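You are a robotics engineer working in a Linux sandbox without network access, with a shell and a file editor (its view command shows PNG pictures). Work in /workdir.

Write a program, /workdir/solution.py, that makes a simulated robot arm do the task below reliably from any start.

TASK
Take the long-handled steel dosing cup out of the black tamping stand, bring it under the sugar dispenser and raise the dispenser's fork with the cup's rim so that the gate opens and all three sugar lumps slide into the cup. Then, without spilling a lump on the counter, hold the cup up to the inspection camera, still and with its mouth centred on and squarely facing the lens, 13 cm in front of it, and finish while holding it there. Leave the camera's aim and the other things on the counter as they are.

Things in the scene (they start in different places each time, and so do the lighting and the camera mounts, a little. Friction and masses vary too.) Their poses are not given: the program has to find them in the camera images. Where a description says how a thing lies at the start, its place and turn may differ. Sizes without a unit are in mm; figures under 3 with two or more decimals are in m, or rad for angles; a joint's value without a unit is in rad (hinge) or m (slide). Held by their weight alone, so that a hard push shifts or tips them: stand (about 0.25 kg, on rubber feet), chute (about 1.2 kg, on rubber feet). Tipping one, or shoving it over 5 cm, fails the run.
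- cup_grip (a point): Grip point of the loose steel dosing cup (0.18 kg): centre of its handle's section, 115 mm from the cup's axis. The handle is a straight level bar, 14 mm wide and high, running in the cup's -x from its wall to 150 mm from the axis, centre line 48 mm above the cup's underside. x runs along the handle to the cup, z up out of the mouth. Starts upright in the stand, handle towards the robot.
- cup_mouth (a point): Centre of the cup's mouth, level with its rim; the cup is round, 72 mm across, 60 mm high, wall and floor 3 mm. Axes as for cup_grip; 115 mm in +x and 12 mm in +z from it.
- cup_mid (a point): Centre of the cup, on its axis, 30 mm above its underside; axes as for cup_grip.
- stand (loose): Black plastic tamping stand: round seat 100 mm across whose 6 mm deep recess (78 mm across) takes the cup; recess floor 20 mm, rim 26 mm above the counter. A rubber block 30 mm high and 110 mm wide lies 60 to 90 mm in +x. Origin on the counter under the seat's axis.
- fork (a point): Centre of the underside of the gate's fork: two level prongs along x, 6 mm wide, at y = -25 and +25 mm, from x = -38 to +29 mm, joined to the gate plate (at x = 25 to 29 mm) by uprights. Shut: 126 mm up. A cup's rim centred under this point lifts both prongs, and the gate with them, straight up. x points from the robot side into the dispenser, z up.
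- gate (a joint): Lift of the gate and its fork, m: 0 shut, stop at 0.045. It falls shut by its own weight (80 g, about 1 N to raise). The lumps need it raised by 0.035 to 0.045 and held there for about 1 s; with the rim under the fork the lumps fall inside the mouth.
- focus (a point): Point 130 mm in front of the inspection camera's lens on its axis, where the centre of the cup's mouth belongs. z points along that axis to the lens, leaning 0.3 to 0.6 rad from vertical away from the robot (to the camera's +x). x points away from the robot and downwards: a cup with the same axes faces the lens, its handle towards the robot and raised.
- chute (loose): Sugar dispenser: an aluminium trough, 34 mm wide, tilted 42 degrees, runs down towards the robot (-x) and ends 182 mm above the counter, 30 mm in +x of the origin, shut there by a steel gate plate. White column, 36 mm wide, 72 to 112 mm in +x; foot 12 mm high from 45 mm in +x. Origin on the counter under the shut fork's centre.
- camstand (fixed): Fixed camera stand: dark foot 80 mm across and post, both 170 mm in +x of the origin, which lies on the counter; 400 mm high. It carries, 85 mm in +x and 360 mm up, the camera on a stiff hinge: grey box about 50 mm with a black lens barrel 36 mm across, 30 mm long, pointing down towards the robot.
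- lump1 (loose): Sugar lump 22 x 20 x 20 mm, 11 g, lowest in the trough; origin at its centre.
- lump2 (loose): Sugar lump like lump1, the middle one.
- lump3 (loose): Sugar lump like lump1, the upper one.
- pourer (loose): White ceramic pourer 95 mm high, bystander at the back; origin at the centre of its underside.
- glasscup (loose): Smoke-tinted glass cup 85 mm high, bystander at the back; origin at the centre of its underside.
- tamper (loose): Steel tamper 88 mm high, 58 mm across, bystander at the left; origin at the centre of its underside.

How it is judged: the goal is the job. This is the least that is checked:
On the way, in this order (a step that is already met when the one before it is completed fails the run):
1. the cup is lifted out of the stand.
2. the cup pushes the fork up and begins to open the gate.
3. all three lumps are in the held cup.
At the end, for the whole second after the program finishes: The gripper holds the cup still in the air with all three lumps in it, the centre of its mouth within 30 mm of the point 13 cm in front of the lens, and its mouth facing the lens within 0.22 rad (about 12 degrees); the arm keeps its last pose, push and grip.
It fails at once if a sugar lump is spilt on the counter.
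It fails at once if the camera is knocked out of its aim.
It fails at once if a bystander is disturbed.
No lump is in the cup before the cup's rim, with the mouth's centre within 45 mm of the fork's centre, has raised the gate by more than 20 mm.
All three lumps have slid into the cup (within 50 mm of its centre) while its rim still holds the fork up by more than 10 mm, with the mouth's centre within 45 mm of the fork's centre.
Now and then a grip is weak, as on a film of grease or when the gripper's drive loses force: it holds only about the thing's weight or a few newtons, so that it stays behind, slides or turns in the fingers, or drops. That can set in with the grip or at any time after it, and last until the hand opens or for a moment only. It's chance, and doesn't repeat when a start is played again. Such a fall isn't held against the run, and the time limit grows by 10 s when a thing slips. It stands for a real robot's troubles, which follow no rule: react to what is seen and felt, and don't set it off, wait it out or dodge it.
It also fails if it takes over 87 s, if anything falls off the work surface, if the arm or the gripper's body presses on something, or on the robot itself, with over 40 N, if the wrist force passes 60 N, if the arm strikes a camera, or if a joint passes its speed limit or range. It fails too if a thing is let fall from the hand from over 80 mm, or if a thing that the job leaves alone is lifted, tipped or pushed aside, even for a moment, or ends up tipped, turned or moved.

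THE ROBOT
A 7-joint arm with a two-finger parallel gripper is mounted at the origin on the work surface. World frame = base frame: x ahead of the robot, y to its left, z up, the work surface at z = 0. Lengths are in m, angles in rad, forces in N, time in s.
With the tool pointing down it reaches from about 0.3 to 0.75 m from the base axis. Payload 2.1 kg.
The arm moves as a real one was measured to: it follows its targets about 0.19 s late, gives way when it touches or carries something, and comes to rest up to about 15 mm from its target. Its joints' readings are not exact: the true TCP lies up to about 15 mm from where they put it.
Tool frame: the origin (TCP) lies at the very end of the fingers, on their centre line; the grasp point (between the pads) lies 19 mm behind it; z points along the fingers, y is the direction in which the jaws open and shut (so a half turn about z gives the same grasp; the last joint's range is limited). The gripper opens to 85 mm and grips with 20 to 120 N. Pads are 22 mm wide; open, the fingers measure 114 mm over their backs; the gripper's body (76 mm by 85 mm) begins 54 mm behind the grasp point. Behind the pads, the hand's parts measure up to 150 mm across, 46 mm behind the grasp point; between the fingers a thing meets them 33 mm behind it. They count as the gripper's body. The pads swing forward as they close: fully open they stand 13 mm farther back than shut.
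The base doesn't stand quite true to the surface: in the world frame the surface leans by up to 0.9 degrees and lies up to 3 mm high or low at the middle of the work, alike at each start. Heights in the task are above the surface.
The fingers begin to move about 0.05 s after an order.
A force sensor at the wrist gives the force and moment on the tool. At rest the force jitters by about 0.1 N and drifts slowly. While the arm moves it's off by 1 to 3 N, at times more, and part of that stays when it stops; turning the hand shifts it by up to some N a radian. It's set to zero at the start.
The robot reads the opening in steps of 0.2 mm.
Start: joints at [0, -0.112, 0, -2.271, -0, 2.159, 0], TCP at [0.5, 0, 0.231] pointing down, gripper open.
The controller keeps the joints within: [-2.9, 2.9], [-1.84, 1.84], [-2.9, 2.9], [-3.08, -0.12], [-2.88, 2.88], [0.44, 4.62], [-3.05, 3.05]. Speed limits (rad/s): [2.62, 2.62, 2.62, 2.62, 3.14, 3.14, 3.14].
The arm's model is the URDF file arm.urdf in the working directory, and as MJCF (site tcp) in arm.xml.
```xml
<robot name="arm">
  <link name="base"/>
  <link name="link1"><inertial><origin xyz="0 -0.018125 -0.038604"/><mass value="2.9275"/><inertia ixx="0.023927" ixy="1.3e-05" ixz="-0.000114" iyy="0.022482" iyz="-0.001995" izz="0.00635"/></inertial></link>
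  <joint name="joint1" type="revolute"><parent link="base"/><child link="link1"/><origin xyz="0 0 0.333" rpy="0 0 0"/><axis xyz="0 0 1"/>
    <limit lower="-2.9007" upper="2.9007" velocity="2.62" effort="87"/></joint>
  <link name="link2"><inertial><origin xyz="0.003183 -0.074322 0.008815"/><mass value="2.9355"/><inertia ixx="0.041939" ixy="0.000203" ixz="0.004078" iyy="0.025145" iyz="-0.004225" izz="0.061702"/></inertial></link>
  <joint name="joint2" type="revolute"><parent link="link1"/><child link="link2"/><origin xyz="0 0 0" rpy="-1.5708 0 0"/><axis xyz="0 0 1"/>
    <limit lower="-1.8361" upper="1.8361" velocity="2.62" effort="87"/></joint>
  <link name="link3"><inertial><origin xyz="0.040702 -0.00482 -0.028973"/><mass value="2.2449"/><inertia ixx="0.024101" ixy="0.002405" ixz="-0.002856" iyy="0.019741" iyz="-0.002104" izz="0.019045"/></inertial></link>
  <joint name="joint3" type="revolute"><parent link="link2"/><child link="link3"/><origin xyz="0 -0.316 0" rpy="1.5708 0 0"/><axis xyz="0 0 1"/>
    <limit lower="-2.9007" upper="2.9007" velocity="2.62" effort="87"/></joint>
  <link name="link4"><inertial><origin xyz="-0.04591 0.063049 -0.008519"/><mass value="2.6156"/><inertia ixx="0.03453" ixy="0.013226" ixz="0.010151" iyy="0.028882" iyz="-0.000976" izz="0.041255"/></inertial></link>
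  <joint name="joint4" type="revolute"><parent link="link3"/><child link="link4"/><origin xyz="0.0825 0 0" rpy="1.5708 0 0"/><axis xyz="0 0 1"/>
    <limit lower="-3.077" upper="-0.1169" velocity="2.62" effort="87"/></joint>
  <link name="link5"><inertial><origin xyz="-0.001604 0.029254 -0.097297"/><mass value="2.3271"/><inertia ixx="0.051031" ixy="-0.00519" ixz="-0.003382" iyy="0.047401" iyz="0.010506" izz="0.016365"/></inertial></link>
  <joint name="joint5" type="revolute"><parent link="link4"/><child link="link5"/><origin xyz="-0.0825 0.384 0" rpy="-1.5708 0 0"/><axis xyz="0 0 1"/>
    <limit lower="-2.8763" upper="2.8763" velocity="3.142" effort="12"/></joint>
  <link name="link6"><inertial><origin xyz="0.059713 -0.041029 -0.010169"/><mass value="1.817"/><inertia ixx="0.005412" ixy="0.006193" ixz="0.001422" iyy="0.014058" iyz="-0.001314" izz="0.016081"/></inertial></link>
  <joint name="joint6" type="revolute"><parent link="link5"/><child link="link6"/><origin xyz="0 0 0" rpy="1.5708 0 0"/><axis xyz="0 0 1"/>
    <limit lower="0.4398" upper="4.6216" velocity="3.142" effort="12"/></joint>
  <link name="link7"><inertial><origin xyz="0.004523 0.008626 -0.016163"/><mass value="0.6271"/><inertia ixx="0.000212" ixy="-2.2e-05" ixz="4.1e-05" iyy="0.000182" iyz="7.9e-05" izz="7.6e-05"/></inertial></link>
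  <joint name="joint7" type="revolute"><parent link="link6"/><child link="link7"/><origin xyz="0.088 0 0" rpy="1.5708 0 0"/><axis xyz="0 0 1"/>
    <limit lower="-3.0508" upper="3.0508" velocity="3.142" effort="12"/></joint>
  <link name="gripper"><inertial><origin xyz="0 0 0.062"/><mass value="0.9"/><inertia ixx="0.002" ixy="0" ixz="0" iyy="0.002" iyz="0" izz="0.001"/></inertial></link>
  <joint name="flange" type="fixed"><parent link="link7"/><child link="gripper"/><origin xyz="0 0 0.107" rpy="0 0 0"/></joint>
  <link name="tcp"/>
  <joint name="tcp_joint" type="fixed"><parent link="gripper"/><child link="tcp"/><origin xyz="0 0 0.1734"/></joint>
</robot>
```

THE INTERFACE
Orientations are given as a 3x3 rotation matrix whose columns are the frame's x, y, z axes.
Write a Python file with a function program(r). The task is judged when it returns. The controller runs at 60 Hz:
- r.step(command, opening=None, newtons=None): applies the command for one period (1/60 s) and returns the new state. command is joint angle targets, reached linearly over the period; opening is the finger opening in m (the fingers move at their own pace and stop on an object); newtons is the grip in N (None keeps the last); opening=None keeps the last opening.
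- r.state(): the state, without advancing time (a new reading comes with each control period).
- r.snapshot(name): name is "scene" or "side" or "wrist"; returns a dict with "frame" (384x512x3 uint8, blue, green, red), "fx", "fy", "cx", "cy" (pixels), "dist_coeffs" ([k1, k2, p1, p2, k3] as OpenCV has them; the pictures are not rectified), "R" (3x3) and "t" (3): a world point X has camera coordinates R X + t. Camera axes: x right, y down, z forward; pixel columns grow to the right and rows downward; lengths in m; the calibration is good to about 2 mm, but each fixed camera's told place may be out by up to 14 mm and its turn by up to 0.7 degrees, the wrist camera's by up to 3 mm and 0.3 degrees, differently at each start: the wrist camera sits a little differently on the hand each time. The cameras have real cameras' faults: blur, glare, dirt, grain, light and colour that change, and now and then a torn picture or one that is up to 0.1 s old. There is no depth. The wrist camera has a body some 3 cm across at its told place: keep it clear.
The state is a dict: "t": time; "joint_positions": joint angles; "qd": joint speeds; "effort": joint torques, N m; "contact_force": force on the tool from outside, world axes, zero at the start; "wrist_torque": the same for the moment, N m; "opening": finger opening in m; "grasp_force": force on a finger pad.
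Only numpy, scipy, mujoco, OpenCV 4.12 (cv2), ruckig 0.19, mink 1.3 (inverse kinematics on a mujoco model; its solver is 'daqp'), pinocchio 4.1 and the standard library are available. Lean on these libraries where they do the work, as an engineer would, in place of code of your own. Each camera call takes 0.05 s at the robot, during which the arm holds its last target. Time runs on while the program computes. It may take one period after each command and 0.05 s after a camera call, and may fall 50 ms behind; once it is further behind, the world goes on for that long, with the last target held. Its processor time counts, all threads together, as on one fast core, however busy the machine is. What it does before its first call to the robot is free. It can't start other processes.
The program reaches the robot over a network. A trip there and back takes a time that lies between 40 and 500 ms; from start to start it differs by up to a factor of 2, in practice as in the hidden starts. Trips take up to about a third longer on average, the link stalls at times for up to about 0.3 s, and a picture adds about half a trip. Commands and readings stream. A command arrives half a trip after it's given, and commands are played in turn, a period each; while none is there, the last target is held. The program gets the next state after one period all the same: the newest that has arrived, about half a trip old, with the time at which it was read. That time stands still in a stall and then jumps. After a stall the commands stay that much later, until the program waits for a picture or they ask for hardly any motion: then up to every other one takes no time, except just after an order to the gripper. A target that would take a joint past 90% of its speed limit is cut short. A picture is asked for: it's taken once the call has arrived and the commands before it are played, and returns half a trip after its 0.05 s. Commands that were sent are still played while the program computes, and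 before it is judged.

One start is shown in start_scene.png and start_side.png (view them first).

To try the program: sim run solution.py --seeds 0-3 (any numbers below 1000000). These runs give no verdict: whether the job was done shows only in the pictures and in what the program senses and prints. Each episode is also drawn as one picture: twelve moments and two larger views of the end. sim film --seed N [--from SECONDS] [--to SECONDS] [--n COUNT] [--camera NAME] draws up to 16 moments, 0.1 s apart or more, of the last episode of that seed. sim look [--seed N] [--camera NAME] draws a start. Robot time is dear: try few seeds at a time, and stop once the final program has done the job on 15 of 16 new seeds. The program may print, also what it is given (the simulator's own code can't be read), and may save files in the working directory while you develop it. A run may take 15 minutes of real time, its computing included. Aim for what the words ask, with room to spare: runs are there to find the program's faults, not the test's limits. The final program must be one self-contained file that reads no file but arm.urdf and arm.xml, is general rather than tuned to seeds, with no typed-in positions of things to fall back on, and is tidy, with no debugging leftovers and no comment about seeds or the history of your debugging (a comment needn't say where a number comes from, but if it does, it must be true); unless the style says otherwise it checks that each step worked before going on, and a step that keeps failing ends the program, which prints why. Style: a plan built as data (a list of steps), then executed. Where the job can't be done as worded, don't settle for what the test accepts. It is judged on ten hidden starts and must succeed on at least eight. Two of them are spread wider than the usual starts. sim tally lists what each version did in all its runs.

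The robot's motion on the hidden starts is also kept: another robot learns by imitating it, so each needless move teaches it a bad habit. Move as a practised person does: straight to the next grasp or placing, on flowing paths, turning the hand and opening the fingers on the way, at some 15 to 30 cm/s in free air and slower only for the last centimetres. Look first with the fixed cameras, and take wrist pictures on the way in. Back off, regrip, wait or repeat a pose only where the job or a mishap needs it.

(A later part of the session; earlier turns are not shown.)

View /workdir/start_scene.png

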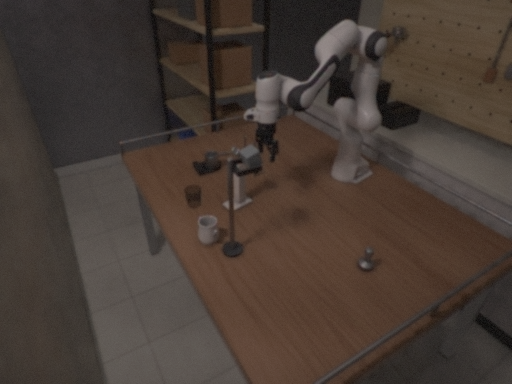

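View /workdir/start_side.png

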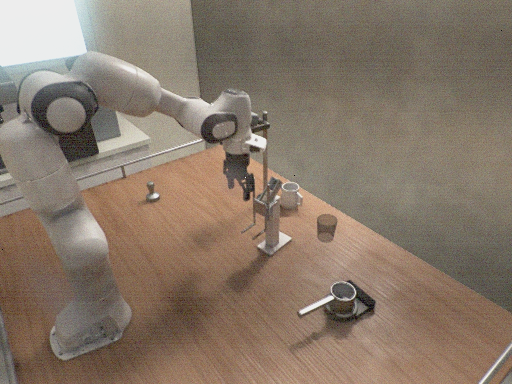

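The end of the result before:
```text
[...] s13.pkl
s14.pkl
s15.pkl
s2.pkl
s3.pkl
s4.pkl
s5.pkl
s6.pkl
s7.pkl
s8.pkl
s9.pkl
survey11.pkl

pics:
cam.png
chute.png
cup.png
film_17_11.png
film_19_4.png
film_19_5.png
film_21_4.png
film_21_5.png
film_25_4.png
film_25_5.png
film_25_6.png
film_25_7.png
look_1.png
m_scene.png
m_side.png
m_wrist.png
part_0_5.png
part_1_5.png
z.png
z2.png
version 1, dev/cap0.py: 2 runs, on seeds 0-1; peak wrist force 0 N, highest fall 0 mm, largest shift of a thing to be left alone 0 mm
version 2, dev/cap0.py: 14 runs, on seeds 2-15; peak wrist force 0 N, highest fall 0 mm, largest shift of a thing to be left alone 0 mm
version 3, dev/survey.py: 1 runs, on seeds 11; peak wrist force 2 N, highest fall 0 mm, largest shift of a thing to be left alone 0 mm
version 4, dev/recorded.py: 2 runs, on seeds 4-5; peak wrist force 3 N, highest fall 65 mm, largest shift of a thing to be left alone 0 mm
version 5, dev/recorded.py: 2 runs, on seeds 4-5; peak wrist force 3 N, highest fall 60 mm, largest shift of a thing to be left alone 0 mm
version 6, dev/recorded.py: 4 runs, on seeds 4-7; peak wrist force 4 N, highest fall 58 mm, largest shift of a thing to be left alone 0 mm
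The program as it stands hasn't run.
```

```bash
cd /workdir && sed -n 266,580p solution.py
```

```bash
cd /workdir && sed -n 581,890p solution.py
```

```text
        self.mean, self.cov = np.zeros(model.nq + 7), np.diag(self.spread ** 2)
        self.moves = np.zeros((model.nbody, model.nq))
        for body in range(1, model.nbody):
            self.moves[body] = self.moves[model.body_parentid[body]] + (model.jnt_bodyid == body)
        self.groups = model.geom_group.copy()
        self.samples = {geom: edge_samples(model.geom_type[geom], model.geom_size[geom])
                        for geom in np.flatnonzero(self.groups != HULL)}
        self.set_holding(False)

    @property
    def offsets(self):
        """What to add to the joints' readings."""
        return self.mean[:7] + self.mean[-7:]

    def freedoms(self, name):
        return np.flatnonzero(self.model.jnt_bodyid == self.model.body(name).id)

    def geoms(self, bodies):
        return np.flatnonzero(np.isin(self.model.geom_bodyid, [self.model.body(name).id for name in bodies]))

    def mount(self, name, frame):
        body = self.model.body(name)
        body.pos[:] = frame[:3, 3]
        mujoco.mju_mat2Quat(body.quat, frame[:3, :3].ravel())

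    def set_holding(self, holding):
        self.holding = holding
        self.model.geom_group[:] = self.groups
        self.model.geom_group[self.geoms(("cup", "handle") if holding else ("held",))] = ABSENT

    def take_cup(self, seat):
        """The cup now hangs in the hand, its grip point at this pose on the flange."""
        self.mount("grip", seat)
        self.mean[self.freedoms("grip")] = 0
        self.forget(self.freedoms("grip"))
        self.set_holding(True)

    def set_gate(self, lift):
        self.mean[self.freedoms("gate")] = np.clip(lift, 0, 0.045)
        self.forget(self.freedoms("gate"), 0.003 if lift else None)

    def forget(self, which, spread=None):
        """Make the given unknowns independent of all else, with the given or their first uncertainty."""
        self.cov[which] = self.cov[:, which] = 0
        self.cov[which, which] = (self.spread[which] if spread is None else np.asarray(spread)) ** 2

    def arrange(self, joints):
        self.data.qpos[:] = self.mean[:-7]
        self.data.qpos[:7] = joints + self.offsets
        mujoco.mj_kinematics(self.model, self.data)

    def frame(self, name):
        return body_pose(self.data, name)

    def project(self, picture, points):
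        camera = self.frame(picture.name)
        local = (points - camera[:3, 3]) @ camera[:3, :3]
        return local[:, :2] / np.maximum(local[:, 2:], 0.01) * picture.focal + picture.centre

    def unhidden(self, picture, points):
        """Which of the points the camera can see."""
        eye = self.frame(picture.name)[:3, 3].copy()
        u, v = self.project(picture, points).T
        seen = (u > 3) & (v > 3) & (u < picture.size[0] - 4) & (v < picture.size[1] - 4)
        if picture.name == "wrist":      # the fingers fill the foot of the picture, but for the gap between them
            by_hand = np.linalg.norm(points - eye, axis=1) < 0.165
            seen &= (v < 238) | ((by_hand | ((v < 335) & (abs(u - 222) < 100))) & (not self.holding))
        rays = points[seen] - eye
        lengths = np.linalg.norm(rays, axis=1)
        rays /= lengths[:, None]
        opaque = np.array([1, picture.name != "wrist", 0, 0, 0, 0], np.uint8)
        hit, distance = np.zeros(len(rays), np.int32), np.zeros(len(rays))
        if picture.name == "wrist":      # mj_multiRay misses parts that lie straight below the eye
            distance[:] = [mujoco.mj_ray(self.model, self.data, eye, ray, opaque, 1, -1, hit[:1]) for ray in rays]
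        else:
            mujoco.mj_multiRay(self.model, self.data, eye, rays.ravel(), opaque, 1, -1, hit, distance, None,
                               len(rays), mujoco.mjMAXVAL)
        seen[seen] = (distance < 0) | (distance > lengths - MM)
        return seen

    def outline(self, picture, bodies):
        """The visible edges of the given bodies as they stand."""
        eye = self.frame(picture.name)[:3, 3]
        parts = []
        for geom in self.geoms(bodies):
            rows, centre, axes = self.samples[geom], self.data.geom_xpos[geom], self.data.geom_xmat[geom].reshape(3, 3)
            local = rows[:, :3]
            if self.model.geom_type[geom] == CYLINDER:
                x, y, _ = (eye - centre) @ axes
                sine = min(self.model.geom_size[geom, 0] / np.hypot(x, y), 1)
                local = local + (np.outer(rows[:, 6], [-y, x, 0]) * np.sqrt(1 - sine ** 2)
                                 + np.outer(abs(rows[:, 6]), [x, y, 0]) * sine) / np.hypot(x, y)
            parts.append((centre + local @ axes.T, rows[:, 3:6] @ axes.T,
                          np.full(len(rows), self.model.geom_bodyid[geom])))
        points, steps, owners = map(np.concatenate, zip(*parts))
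        seen = self.unhidden(picture, points)
        pixels = self.project(picture, points[seen])
        along = self.project(picture, (points + steps)[seen]) - pixels
        length = np.linalg.norm(along, axis=1) + 1e-9
        return Outline(points[seen], owners[seen], pixels, along[:, ::-1] * (-1, 1) / length[:, None],
                       np.minimum(length / 4, 2))

    def jacobian(self, picture, outline):
        """How an outline's pixels move with the state: (sample, pixel axis, state)."""
        camera = self.frame(picture.name)
        local = (outline.points - camera[:3, 3]) @ camera[:3, :3]
        slope = np.stack([camera[:3, k] - np.outer(local[:, k] / local[:, 2], camera[:3, 2]) for k in (0, 1)], axis=1)
        slope *= (picture.focal / local[:, 2:])[..., None]
        hinge = (self.model.jnt_type == HINGE)[:, None]
        spin = self.data.xaxis * hinge
        drift = np.where(hinge, np.cross(self.data.xanchor, spin), self.data.xaxis)
        motion = slope @ drift.T + np.cross(outline.points[:, None], slope) @ spin.T
        motion *= (self.moves[outline.bodies] - self.moves[self.model.body(picture.name).id])[:, None]
        return np.concatenate([motion, motion[..., :7]], axis=2)

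    def place(self, thing, spot, yaw):
        """Stand a thing at a spot on the counter; the cup stands on the stand where that is in the way."""
        if thing != "cup":
            self.mean[self.freedoms(thing)] = *(spot - self.model.body("counter").pos[:2]), yaw
            return
        stand = self.frame("stand")
        aside = np.linalg.norm(spot - stand[:2, 3])
        self.mean[self.freedoms("cup")] = 0
        self.mount("cup", np.linalg.inv(stand) @ pose((*spot, stand[2, 3] + (0.08 if aside < 0.06 else 0.06)), yaw))

    def likely_spots(self, picture, radius, shade, count=4):
        """Places on the counter where a picture shows a grey patch of the given size and shade."""
        cell = 0.008
        x, y = np.meshgrid(np.arange(0.1, 1.1, cell), np.arange(-0.75, 0.75, cell))
        pixels = np.float32(self.project(picture, np.c_[x.ravel(), y.ravel(), np.full(x.size, 0.012)]))
        maps = cv2.remap(picture.maps * picture.grain, pixels.reshape(*x.shape, 2), None, cv2.INTER_LINEAR)
        patch = cv2.GaussianBlur(maps @ np.float32([0.6 * shade, -1]), (0, 0), 0.45 * radius / cell)
        score = cv2.morphologyEx(patch, cv2.MORPH_TOPHAT, np.ones((25, 25)))
        reach = np.hypot(x, y)
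        peaks = (patch == cv2.dilate(patch, np.ones((9, 9)))) & (reach > 0.3) & (reach < 1) & (abs(y) < 1.5 * x)
        spots = np.c_[x[peaks], y[peaks], np.full(peaks.sum(), 0.03)][np.argsort(-score[peaks])]
        return spots[self.unhidden(picture, spots)][:count, :2]

    def match(self, picture, bodies, reach):
        """The best score of the bodies' outline within reach (m) of where they stand, and the shift to there."""
        self.arrange(picture.joints)
        outline = self.outline(picture, bodies)
        if not len(outline.points):
            return 0, np.zeros(2)
        distance = np.linalg.norm(outline.points.mean(axis=0) - self.frame(picture.name)[:3, 3])
        reach = np.clip(reach * picture.focal[0] / distance, 2, picture.border * picture.scale)
        score, shifts = picture.slide(outline, reach)
        score = score - 2 * (shifts ** 2).sum(axis=1) / reach ** 2 - 0.2 * outline.weights.sum()
        return score.max(), shifts[score.argmax()]

    def rate(self, pictures, thing, bodies, spot, yaw, reach):
        """How well the pictures show the thing near this pose: (score, x, y, yaw), with the place put right."""
        self.place(thing, spot, yaw)
        scores, shifts = zip(*(self.match(picture, bodies, reach) for picture in pictures))
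        best = np.argmax(scores)
        probe = self.project(pictures[best], np.r_[spot, 0.06] + 0.01 * np.array([0 * UP, AXES[0], AXES[1]]))
        shift = np.linalg.lstsq((probe[1:] - probe[0]).T / 0.01, shifts[best], rcond=None)[0]
        return sum(scores), *(spot + shift), yaw

    def locate(self, pictures, thing, bodies, spots, yaw, finalists):
        """Put the thing where it fits best, near one of the spots and within about a radian of the yaw."""
        rough = [max(self.rate(pictures, thing, bodies, spot, yaw + turn, 0.065) for turn in (-0.45, 0, 0.45))
                 for spot in spots]
        spots = distinct([found[1:3] for found in sorted(rough, reverse=True)])[:finalists]
        _, *spot, yaw = max(self.rate(pictures, thing, bodies, spot, yaw + turn, 0.035)
                            for spot in spots for turn in np.arange(-1.05, 1.1, 0.15))
        self.place(thing, np.array(spot), yaw)

    def search(self, pictures):
        """Find the stand, the dispenser and the camera stand anywhere on the counter."""
        for thing in FOOTPRINTS:
            self.place(thing, (-9, 0), 0)
            self.forget(self.freedoms(thing))
        for thing, (bodies, radius, shade) in FOOTPRINTS.items():
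            self.arrange(pictures[0].joints)
            spots = distinct(np.vstack([self.likely_spots(picture, radius, shade) for picture in pictures]))
            self.locate(pictures, thing, bodies, spots, 0, 2)

    def search_cup(self, pictures, trail, yaw):
        """Find the loose cup, standing anywhere near the given spots."""
        self.arrange(pictures[0].joints)
        around = np.mgrid[-1:2, -1:2].reshape(2, -1).T * 0.08
        self.locate(pictures, "cup", ("cup", "handle"), distinct(np.vstack([spot + around for spot in trail]), 0.06),
                    yaw, 3)
        self.forget(self.freedoms("cup"), (0.015, 0.015, 0.006, 0.03, 0.06, 0.1))

    def reseat(self, pictures, turns, slide):
        """Find by which of the turns the held cup has pivoted in the fingers; it may have slid a little too."""
        grip = self.freedoms("grip")
        before = self.mean[grip[4]]

        def score(turn):
            self.mean[grip[4]] = before + turn
            return sum(self.match(picture, ("held",), 2 * slide)[0] for picture in pictures)

        self.mean[grip[4]] = before + max(turns, key=score)
        self.cov[grip, grip] += np.array([slide, 0, slide, 0, 0.04, 0]) ** 2

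    def align(self, pictures, pieces):
        """Bring the state close by sliding each piece's outline over each picture as far as it may be off."""
        cov = self.cov
        for piece in pieces:
            for picture in pictures:
                self.arrange(picture.joints)
                outline = self.outline(picture, piece)
                if outline.weights.sum() < 8:
                    continue
                slope = np.average(self.jacobian(picture, outline), axis=0, weights=outline.weights)
                expected = slope @ cov @ slope.T + 2 * np.eye(2)
                reach = np.clip(3 * np.sqrt(expected.diagonal().max()), 4, 60 if picture.name == "wrist" else 16)
                score, shifts = picture.slide(outline, reach)
                odds = (6 * score / np.sqrt(outline.weights.sum())
                        - np.sum(shifts @ np.linalg.inv(expected) * shifts, axis=1) / 2)
                best, chance = shifts[odds.argmax()], np.exp(odds - odds.max())
                doubt = (shifts - best).T * chance @ (shifts - best) / chance.sum() + np.eye(2)
                gain = cov @ slope.T @ np.linalg.inv(slope @ cov @ slope.T + doubt)
                self.mean = self.mean + gain @ best
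                cov = cov - gain @ slope @ cov

    def update(self, pictures, things):
        """Fit the state to pictures taken at one arm pose. Returns each thing's clarity."""
        self.mean[-7:] = 0
        self.forget(np.arange(-7, 0))
        prior, information = self.mean.copy(), np.linalg.inv(self.cov)
        pieces = [piece for thing in things for piece in PIECES[thing]]
        self.align(pictures, pieces)
        for reach in (4, 2.5, 2, 1.5):
            found = []
            for picture in pictures:
                self.arrange(picture.joints)
                outline = self.outline(picture, sum(pieces, ()))
                if len(outline.points):
                    found.append((np.einsum("na,nas->ns", outline.normals, self.jacobian(picture, outline)),
                                  *picture.edges(outline, reach * (1.5 if picture.name == "wrist" else 1)),
                                  outline.weights))
            if not found:
                self.mean = prior
                return dict.fromkeys(things, 0)
            rows, gaps, trust, weights = map(np.concatenate, zip(*found))
            step = np.zeros(len(prior))
            for _ in range(3):
                fits = trust / (1 + ((gaps - rows @ step) / (0.45 * reach)) ** 2)
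                weighted = rows.T * (weights * fits / EDGE_NOISE ** 2)
                total = information + weighted @ rows
                step = np.linalg.solve(total, weighted @ gaps + information @ (prior - self.mean))
            self.mean = self.mean + step
        self.cov = np.linalg.inv(total)
        return {thing: self.clarity(pictures, sum(PIECES[thing], ())) for thing in things}

    def clarity(self, pictures, bodies):
        """How well the bodies' outlines lie on edges: about 0 by chance, over 0.3 for a true fit."""
        score, length = 0, 5
        for picture in pictures:
            self.arrange(picture.joints)
            outline = self.outline(picture, bodies)
            score, length = score + picture.slide(outline, 0)[0][0], length + outline.weights.sum()
        return score / length

    def obstacles(self):
        """Centres, axes, half sizes and roundness of the counter and of the solid parts that stand on it."""
        geoms = self.geoms(("counter", "stand", "chute", "trough", "gate", "post", "bracket", "head"))
        geoms = geoms[self.groups[geoms] != LINE]
        round_ = self.model.geom_type[geoms] == CYLINDER
        size = self.model.geom_size[geoms]
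        return (self.data.geom_xpos[geoms], self.data.geom_xmat[geoms].reshape(-1, 3, 3),
                np.where(round_[:, None], size[:, [0, 0, 1]], size), round_)


# ---------------------------------------------------------------- paths

# Balls (x, y, z, radius in mm) that cover the hand, in the flange's frame, and the cup, in its own.
HAND_BALLS = [(0, 0, -120, 56), (0, 0, -60, 50), (42, 42, -28, 34), (0, 0, 0, 46), (0, 0, 50, 46), (-74, -12, 28, 26),
              (0, -42, 95, 33), (0, 42, 95, 33)]
OPEN_BALLS = [(0, side * 50, z, 16) for side in (-1, 1) for z in (125, 150)]
SHUT_BALLS = [(0, 0, 130, 28), (0, 0, 158, 20)]
CUP_BALLS = ([(24 * np.cos(a), 24 * np.sin(a), z, 14) for a in np.arange(8) * np.pi / 4 for z in (-13, -47)]
             + [(x, 0, -12, 9) for x in (-55, -80, -145)])
LUMP_BALL = (-18, 0, 0, 13)      # the lumps may pile up against the near wall, to above the rim
CLEARANCE = 0.028
SHOULDER = np.array([0, 0, 0.333])
WRIST_RANGE = 0.23, 0.69     # distances from the shoulder at which the elbow has room both ways


def wrist_distance(flanges):
    """Distance from the shoulder to the wrist's centre for flange poses, with the elbow above."""
    tool = flanges[..., :3, 2]
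    out = flanges[..., :3, 3] - 0.107 * tool - SHOULDER
    across = out - np.sum(out * tool, axis=-1, keepdims=True) * tool
    return np.linalg.norm(out - 0.088 * across / np.linalg.norm(across, axis=-1, keepdims=True), axis=-1)


def clearances(obstacles, points, radii):
    """For points (pose, ball, 3): the gap between each obstacle and the nearest ball, as (obstacle, pose)."""
    centres, axes, halves, round_ = obstacles
    local = abs((points.reshape(1, -1, 3) - centres[:, None]) @ axes)
    local[round_, :, 0] = np.hypot(local[round_, :, 0], local[round_, :, 1])
    local[round_, :, 1] = 0
    x, y, z = np.moveaxis(local - halves[:, None], 2, 0)
    gap = np.sqrt(np.maximum(x, 0) ** 2 + np.maximum(y, 0) ** 2 + np.maximum(z, 0) ** 2)
    gap += np.minimum(np.maximum(np.maximum(x, y), z), 0)
    return (gap.reshape(len(centres), *points.shape[:2]) - radii).min(axis=2)


def between(start, goal, positions, turned):
    """Poses at the given positions, turned by the given shares from the start's attitude to the goal's."""
    turn = Rotation.from_matrix(goal[:3, :3] @ start[:3, :3].T).as_rotvec()
    poses = np.tile(np.eye(4), (len(positions), 1, 1))
    poses[:, :3, :3] = Rotation.from_rotvec(np.outer(turned, turn)).as_matrix() @ start[:3, :3]
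    poses[:, :3, 3] = positions
    return poses


def straight(start, goal, count=40):
    u = np.linspace(0, 1, count)
    return between(start, goal, start[:3, 3] + np.outer(u, goal[:3, 3] - start[:3, 3]), u)
```

```text


def sidle(start, goal, done):
    """A vertical move that makes up the sideways and angular difference in its first share `done`."""
    u = np.linspace(0, 1, 60)
    share = ease(u / done)
    return between(start, goal, start[:3, 3] + np.c_[share, share, u] * (goal[:3, 3] - start[:3, 3]), share)


def route(start, goal, leave, arrive, tool, balls, obstacles):
    """A short smooth curve clear of the obstacles and within reach, with the given end tangents."""
    first, last = start[:3, 3], goal[:3, 3]
    leave, arrive = min(np.linalg.norm(last - first) / 0.15, 1) * np.array([leave, arrive])
    chord = last - first - arrive - leave
    u = np.linspace(0, 1, 25)
    frames = between(start, goal, np.zeros((len(u), 3)), ease((u - 0.05) / 0.9))
    flanges = frames @ np.linalg.inv(tool)
    cloud = balls[:, :3] @ np.swapaxes(flanges[:, :3, :3], 1, 2) + flanges[:, None, :3, 3]

    def curve(bend, u):
        inner = [first + leave + chord / 3 + bend[:3], last - arrive - chord / 3 + bend[3:]]
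        return BPoly(np.array([first, first + leave, *inner, last - arrive, last])[:, None], [0, 1])(u)

    def costs(bend):
        positions = curve(bend, u)
        gaps = clearances(obstacles, cloud + positions[:, None], balls[:, 3])
        gone, left = (np.linalg.norm(positions - end, axis=1) for end in (first, last))
        wanted = np.minimum(CLEARANCE, np.minimum(gaps[:, :1] + 0.3 * gone, gaps[:, -1:] + 0.05 * left))
        moved = flanges.copy()
        moved[:, :3, 3] += positions
        reach = wrist_distance(moved)
        return np.r_[0.1 * bend, np.maximum(wanted - gaps, 0).max(axis=0), reach - np.clip(reach, *WRIST_RANGE)]

    back = -(first + last) * (1, 1, 0) / np.linalg.norm((first + last)[:2])
    bend = least_squares(costs, np.tile(0.1 * back, 2), x_scale=0.05, diff_step=1e-3, ftol=0.01, max_nfev=12).x
    u = np.linspace(0, 1, 120)
    return between(start, goal, curve(bend, u), ease((u - 0.05) / 0.9))


# ---------------------------------------------------------------- the arm

# The servo as identified from test moves: springs and dampers at the joints and at the flange, and dry friction.
JOINT_SPRING, FLANGE_SPRING = np.array([40, 30, 50, 25, 35, 25, 10]), np.repeat([400, 15], 3)
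JOINT_DAMPER, FLANGE_DAMPER = np.array([4, 6, 5, 5, 3, 2, 1]), np.repeat([37, 2], 3)
FRICTION = np.array([0.75, 0.95, 0.62, 0.85, 0.85, 0.8, 0.35])
FRICTION_TRAVEL = 0.004     # rad over which a joint's friction is reversed
JOINT_SPEED = 1.2
SENSOR = np.array([0, 0, -0.085])                 # the point on the flange's axis about which moments are read
HAND_LOAD = np.array([0, 0, 0.065]), 8.8          # centre of mass on the flange, and weight
NO_LOAD = np.zeros(3), 0.0
HALT = -1

Reading = namedtuple("Reading", "t joints velocity pitch excess")


def stiffness(jacobian):
    return np.diag(JOINT_SPRING) + jacobian.T * FLANGE_SPRING @ jacobian


class Arm:
    """Follows paths, leading each target by what the soft servo needs to get there, and feels for loads."""

    def __init__(self, robot):
        self.model = mujoco.MjModel.from_xml_path("arm.xml")
        self.data = mujoco.MjData(self.model)
        self.flange = self.model.body("gripper").id
        self.configuration = mink.Configuration(self.model)
        self.reach_task = mink.FrameTask("gripper", "body", position_cost=1, orientation_cost=0.3)
        self.elbow_task = mink.PostureTask(self.model, cost=[0, 0, 0.01, 0, 0.003, 0, 0])
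        self.elbow_task.set_target(np.zeros(7))
        self.limits = [mink.ConfigurationLimit(self.model, min_distance_from_limits=0.06)]
        self.sliding, self.bias, self.load = np.zeros(7), np.zeros(7), NO_LOAD
        self.readings = deque(maxlen=600)
        self.order = None, None
        self.robot, self.state = robot, robot.state()
        self.wanted = self.joints.copy()

    @property
    def joints(self):
        return np.asarray(self.state["joint_positions"])

    def flange_pose(self, joints):
        self.data.qpos[:] = joints
        mujoco.mj_kinematics(self.model, self.data)
        return body_pose(self.data, "gripper")

    def solve(self, flange, seed, rounds):
        self.configuration.update(seed)
        self.reach_task.set_target(mink.SE3.from_matrix(flange))
        for _ in range(rounds):
            velocity = mink.solve_ik(self.configuration, [self.reach_task, self.elbow_task], 1, "daqp",
                                     damping=1e-5, limits=self.limits)
            self.configuration.integrate_inplace(velocity, 1)
        return self.configuration.q

    def jacobian(self, joints):
        self.data.qpos[:] = joints
        mujoco.mj_fwdPosition(self.model, self.data)
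        jacobian = np.zeros((6, 7))
        mujoco.mj_jacBody(self.model, self.data, jacobian[:3], jacobian[3:], self.flange)
        return jacobian

    def fingers(self, opening, newtons=120):
        """Order the fingers with the next command."""
        self.order = opening, newtons

    def send(self, joints, speed=np.zeros(7), acceleration=np.zeros(7)):
        change = np.clip((joints - self.wanted + 0.05 * PERIOD * acceleration) / FRICTION_TRAVEL, -0.25, 0.25)
        self.sliding = np.clip(self.sliding + change, -1, 1)
        self.wanted = joints
        jacobian, inertia = self.jacobian(joints), np.zeros(7)
        mujoco.mj_mulM(self.model, self.data, inertia, acceleration)
        lever = self.data.xmat[self.flange].reshape(3, 3) @ self.load[0]
        torque = (inertia + JOINT_DAMPER * speed + jacobian.T * FLANGE_DAMPER @ jacobian @ speed + self.bias
                  + FRICTION * self.sliding + jacobian.T @ np.r_[UP, np.cross(lever, UP)] * self.load[1])
        target = np.clip(joints + np.linalg.solve(stiffness(jacobian), torque),
                         *(self.model.jnt_range + (0.03, -0.03)).T)
        self.state, self.order = self.robot.step(target, *self.order), (None, None)
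        if not self.readings or self.state["t"] > self.readings[-1].t:
            self.feel()

    def feel(self):
        """Note the moment about the jaws' axis that the weight and inertia of hand and load don't explain.

        This excess is smoothed over the last readings, and positive when something pulls the cup down."""
        velocity = self.jacobian(self.joints) @ self.state["qd"]
        axes, t = self.data.xmat[self.flange].reshape(3, 3), self.state["t"]
        loads = [(axes @ centre, weight) for centre, weight in (HAND_LOAD, self.load)]
        levers = [weight * np.cross(axes[:, 1], centre - axes @ SENSOR) for centre, weight in loads]
        pitch = -(self.state["wrist_torque"] @ axes[:, 1] + sum(levers) @ UP)
        earlier = [reading for reading in list(self.readings)[-3:] if t - reading.t < 0.1]
        excess = np.mean([pitch] + [reading.pitch for reading in earlier])
        if earlier:
            gain = (velocity - earlier[0].velocity) / (t - earlier[0].t) / 9.81
            excess -= sum(lever @ (gain[:3] + np.cross(gain[3:], centre)) for lever, (centre, _) in zip(levers, loads))
        self.readings.append(Reading(t, self.joints, velocity, pitch, excess))

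    def excess(self, seconds):
        """The mean excess moment over the last readings."""
        return np.mean([reading.excess for reading in self.readings if reading.t > self.readings[-1].t - seconds])

    def hold(self, seconds, until=None):
        for _ in range(round(seconds / PERIOD)):
            self.send(self.wanted)
            if until and until():
                break

    def settle(self):
        """Hold until the arm has all but stopped."""
        self.hold(0.08)
        self.hold(0.6, until=lambda: np.linalg.norm(self.readings[-1].velocity[:3]) < 0.025)

    def trim(self):
        """Learn from how far the resting arm is off its target."""
        self.bias = np.clip(self.bias + 0.6 * stiffness(self.jacobian(self.wanted)) @ (self.wanted - self.joints),
                            -FRICTION, FRICTION)

    def follow(self, poses, tool, offsets, speeds, watch=None):
        """Move a frame fixed to the flange through poses, no faster than the speeds given for them.

        `watch` is called each period, and may return HALT, or the index of the pose at which to end."""
        steps = np.diff(poses[:, :3, 3], axis=0)
        turns = Rotation.from_matrix(poses[1:, :3, :3] @ np.swapaxes(poses[:-1, :3, :3], 1, 2)).magnitude()
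        lengths = np.hypot(np.linalg.norm(steps, axis=1), 0.2 * turns) + 1e-7
        bending = np.linalg.norm(np.gradient(steps / lengths[:, None], axis=0), axis=1) / lengths
        speeds = np.minimum(np.broadcast_to(speeds, len(poses))[1:], np.sqrt(0.6 / (bending + 1e-6)))
        clock = np.r_[0, np.cumsum(lengths / gaussian_filter1d(minimum_filter1d(speeds, 7), 4, mode="nearest"))]

        knots = np.linspace(0, clock[-1], max(4, round(clock[-1] / 0.1)))
        flanges = CubicSpline(clock, poses @ np.linalg.inv(tool))(knots)
        path = [self.wanted + offsets]
        for flange in flanges:
            flange[:3, :3] = Rotation.from_matrix(flange[:3, :3]).as_matrix()
            path.append(self.solve(flange, path[-1], 3))
        if np.linalg.norm(self.flange_pose(path[-1])[:3, 3] - flanges[-1, :3, 3]) > 0.006:
            raise Failed("the pose is out of reach")
        path = np.array(path[1:]) - offsets
        path += np.outer(1 - ease(knots / knots[-1]), self.wanted - path[0])
        haste = np.maximum(abs(np.diff(path, axis=0)).max(axis=1) / knots[1] / JOINT_SPEED, 1)
        slowed = np.r_[0, np.cumsum(knots[1] * gaussian_filter1d(haste, 1, mode="nearest"))]
        clock, path = np.interp(clock, knots, slowed), CubicSpline(slowed, path)

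        timer, now, then = Ruckig(1, PERIOD), InputParameter(1), OutputParameter(1)
        now.max_velocity, now.max_acceleration, now.max_jerk = [1], [3], [16]
        now.target_position = [clock[-1]]
        result = Result.Working
        while result == Result.Working:
            result = timer.update(now, then)
            then.pass_to_input(now)
            s, rate, gain = then.new_position[0], then.new_velocity[0], then.new_acceleration[0]
            self.send(path(s), path(s, 1) * rate, path(s, 2) * rate ** 2 + path(s, 1) * gain)
            end = watch and watch()
            if end == HALT:
                now.control_interface, now.max_acceleration, now.max_jerk = ControlInterface.Velocity, [5], [40]
            elif end is not None:
                now.target_position = [np.interp(end, np.arange(len(clock)), clock)]


# ---------------------------------------------------------------- the job

GRASP = pose((0, 0, 0.1544)) @ np.diag([1, -1, -1, 1])     # the grasp point on the flange, z towards the wrist
GRIP_IN_CUP = pose((-0.115, 0, -0.012))
CUP_CENTRE, CUP_WEIGHT, LUMPS_WEIGHT, GATE_WEIGHT = (-0.015, 0, -0.03, 1), 1.8, 0.33, 0.9
CUP_HEIGHT, CUP_RADIUS = 0.06, 0.036
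RIM_UNDER_PRONGS = 0.091     # from the grip to where the rim of a drooping cup bears the fork
FORK_HEIGHT = 0.126
UNDER_FORK = 0.018
GATE_LIFT = 0.0425           # near the top of the range, as the falling lumps jolt the cup down in the fingers
GATE_CLEAR = 0.030           # the gate's edge frees the lumps at 0.028
FOCUS = 0.160                # from the camera's hinge: the barrel, then 13 cm
HOVER = 0.125
OPEN, HALF_OPEN = 0.085, 0.045
FAST, CLOSE_IN, CAREFUL, RAISING = 0.27, 0.16, 0.1, 0.06
CLEAR = 0.22                 # least clarity of a fit that is believed
ALL_CAMERAS = "wrist", "side", "scene"


def require(condition, complaint):
    if not condition:
        raise Failed(complaint)


class Job:
    """The steps. Each one ends by checking that it worked, and raises Failed if it did not."""

    def __init__(self, robot):
        self.scene = Scene()
        self.arm = Arm(robot)
        self.lean = self.tare = self.squeeze = 0.0
        self.resting = self.landed = self.filled = False
        self.trail, self.last_heading = [], 0.0

    # Looking and knowing

    def look(self, cameras):
        pictures = []
        for name in cameras:
            shot = self.arm.robot.snapshot(name)
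            self.arm.state = self.arm.robot.state()
            told = np.eye(4)
            told[:3, :3], told[:3, 3] = shot["R"].T, -shot["R"].T @ shot["t"]
            if name != "wrist":
                self.scene.mount(name, told)
            elif not self.arm.readings:      # the mount is taken while the arm has not yet moved
                self.scene.mount(name, np.linalg.inv(self.arm.flange_pose(self.arm.joints)) @ told)
            pictures.append(Picture(name, shot, self.arm.joints))
        return pictures

    def fit(self, pictures, needed, others=()):
        """Fit the scene to the pictures; if a needed thing isn't clearly there, undo the fit and fail."""
        before = self.scene.mean.copy(), self.scene.cov.copy()
        clarity = self.scene.update(pictures, needed + others)
        if min(clarity[thing] for thing in needed) < CLEAR:
            self.scene.mean, self.scene.cov = before
            raise Failed("the pictures don't clearly show the " + NAMES[min(needed, key=clarity.get)])

    def where(self, name, joints=None):
        self.scene.arrange(self.arm.joints if joints is None else joints)
        return self.scene.frame(name)

    def tool(self):
        """The frame that paths move, on the flange: the held cup or else the grasp point."""
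        return np.linalg.inv(self.where("gripper")) @ self.where("held") if self.scene.holding else GRASP

    def planned(self):
        """Where the tool was last sent."""
        tool = self.tool()
        return self.where("gripper", self.arm.wanted) @ tool

    def droop(self):
        """The angle by which the hand must lean for the held cup to be level."""
        return np.arctan2(*(GRASP[:3, :3].T @ self.tool()[:3, 2])[::2])

    def grasp_pose(self):
        return self.where("cup") @ GRIP_IN_CUP @ pose(pitch=-self.lean)

    def fork_pose(self, lift):
        return self.where("chute") @ pose((0.002, 0, FORK_HEIGHT + lift))

    def focus_pose(self):
        return self.where("head") @ pose((0, 0, -FOCUS))

    def balls(self):
        balls = MM * np.array(HAND_BALLS + (SHUT_BALLS if self.scene.holding else OPEN_BALLS))
        if not self.scene.holding:
            return balls
        cup, tool = MM * np.array(CUP_BALLS + [LUMP_BALL] * self.landed), self.tool()
        return np.r_[balls, np.c_[cup[:, :3] @ tool[:3, :3].T + tool[:3, 3], cup[:, 3]]]

    # Feeling and moving

    def load(self, extra=0.0):
        self.arm.load = (self.tool() @ CUP_CENTRE)[:3], CUP_WEIGHT + LUMPS_WEIGHT * self.landed + extra

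    def pinched(self):
        """Whether the handle is between the pads."""
        return 0.009 < self.arm.state["opening"] < 0.018

    def shifted_in_hand(self):
        """The pads' force stays steady unless the handle moves between them."""
        return not self.pinched() or abs(self.arm.state["grasp_force"] - self.squeeze) > 1.5

    def move(self, poses, speeds, watch=None):
        if len(poses) > 1 and np.abs(poses[-1] - poses[0]).max() > MM:
            self.arm.follow(poses, self.tool(), self.scene.offsets, speeds, watch)

    def curve_to(self, goal, lead_out, arrive):
        """Poses and speeds that go straight by lead_out, and on along a clear curve that ends along `arrive`."""
        start, tool = self.planned(), self.tool()
        clear, length = shifted(start, lead_out), np.linalg.norm(lead_out)
```

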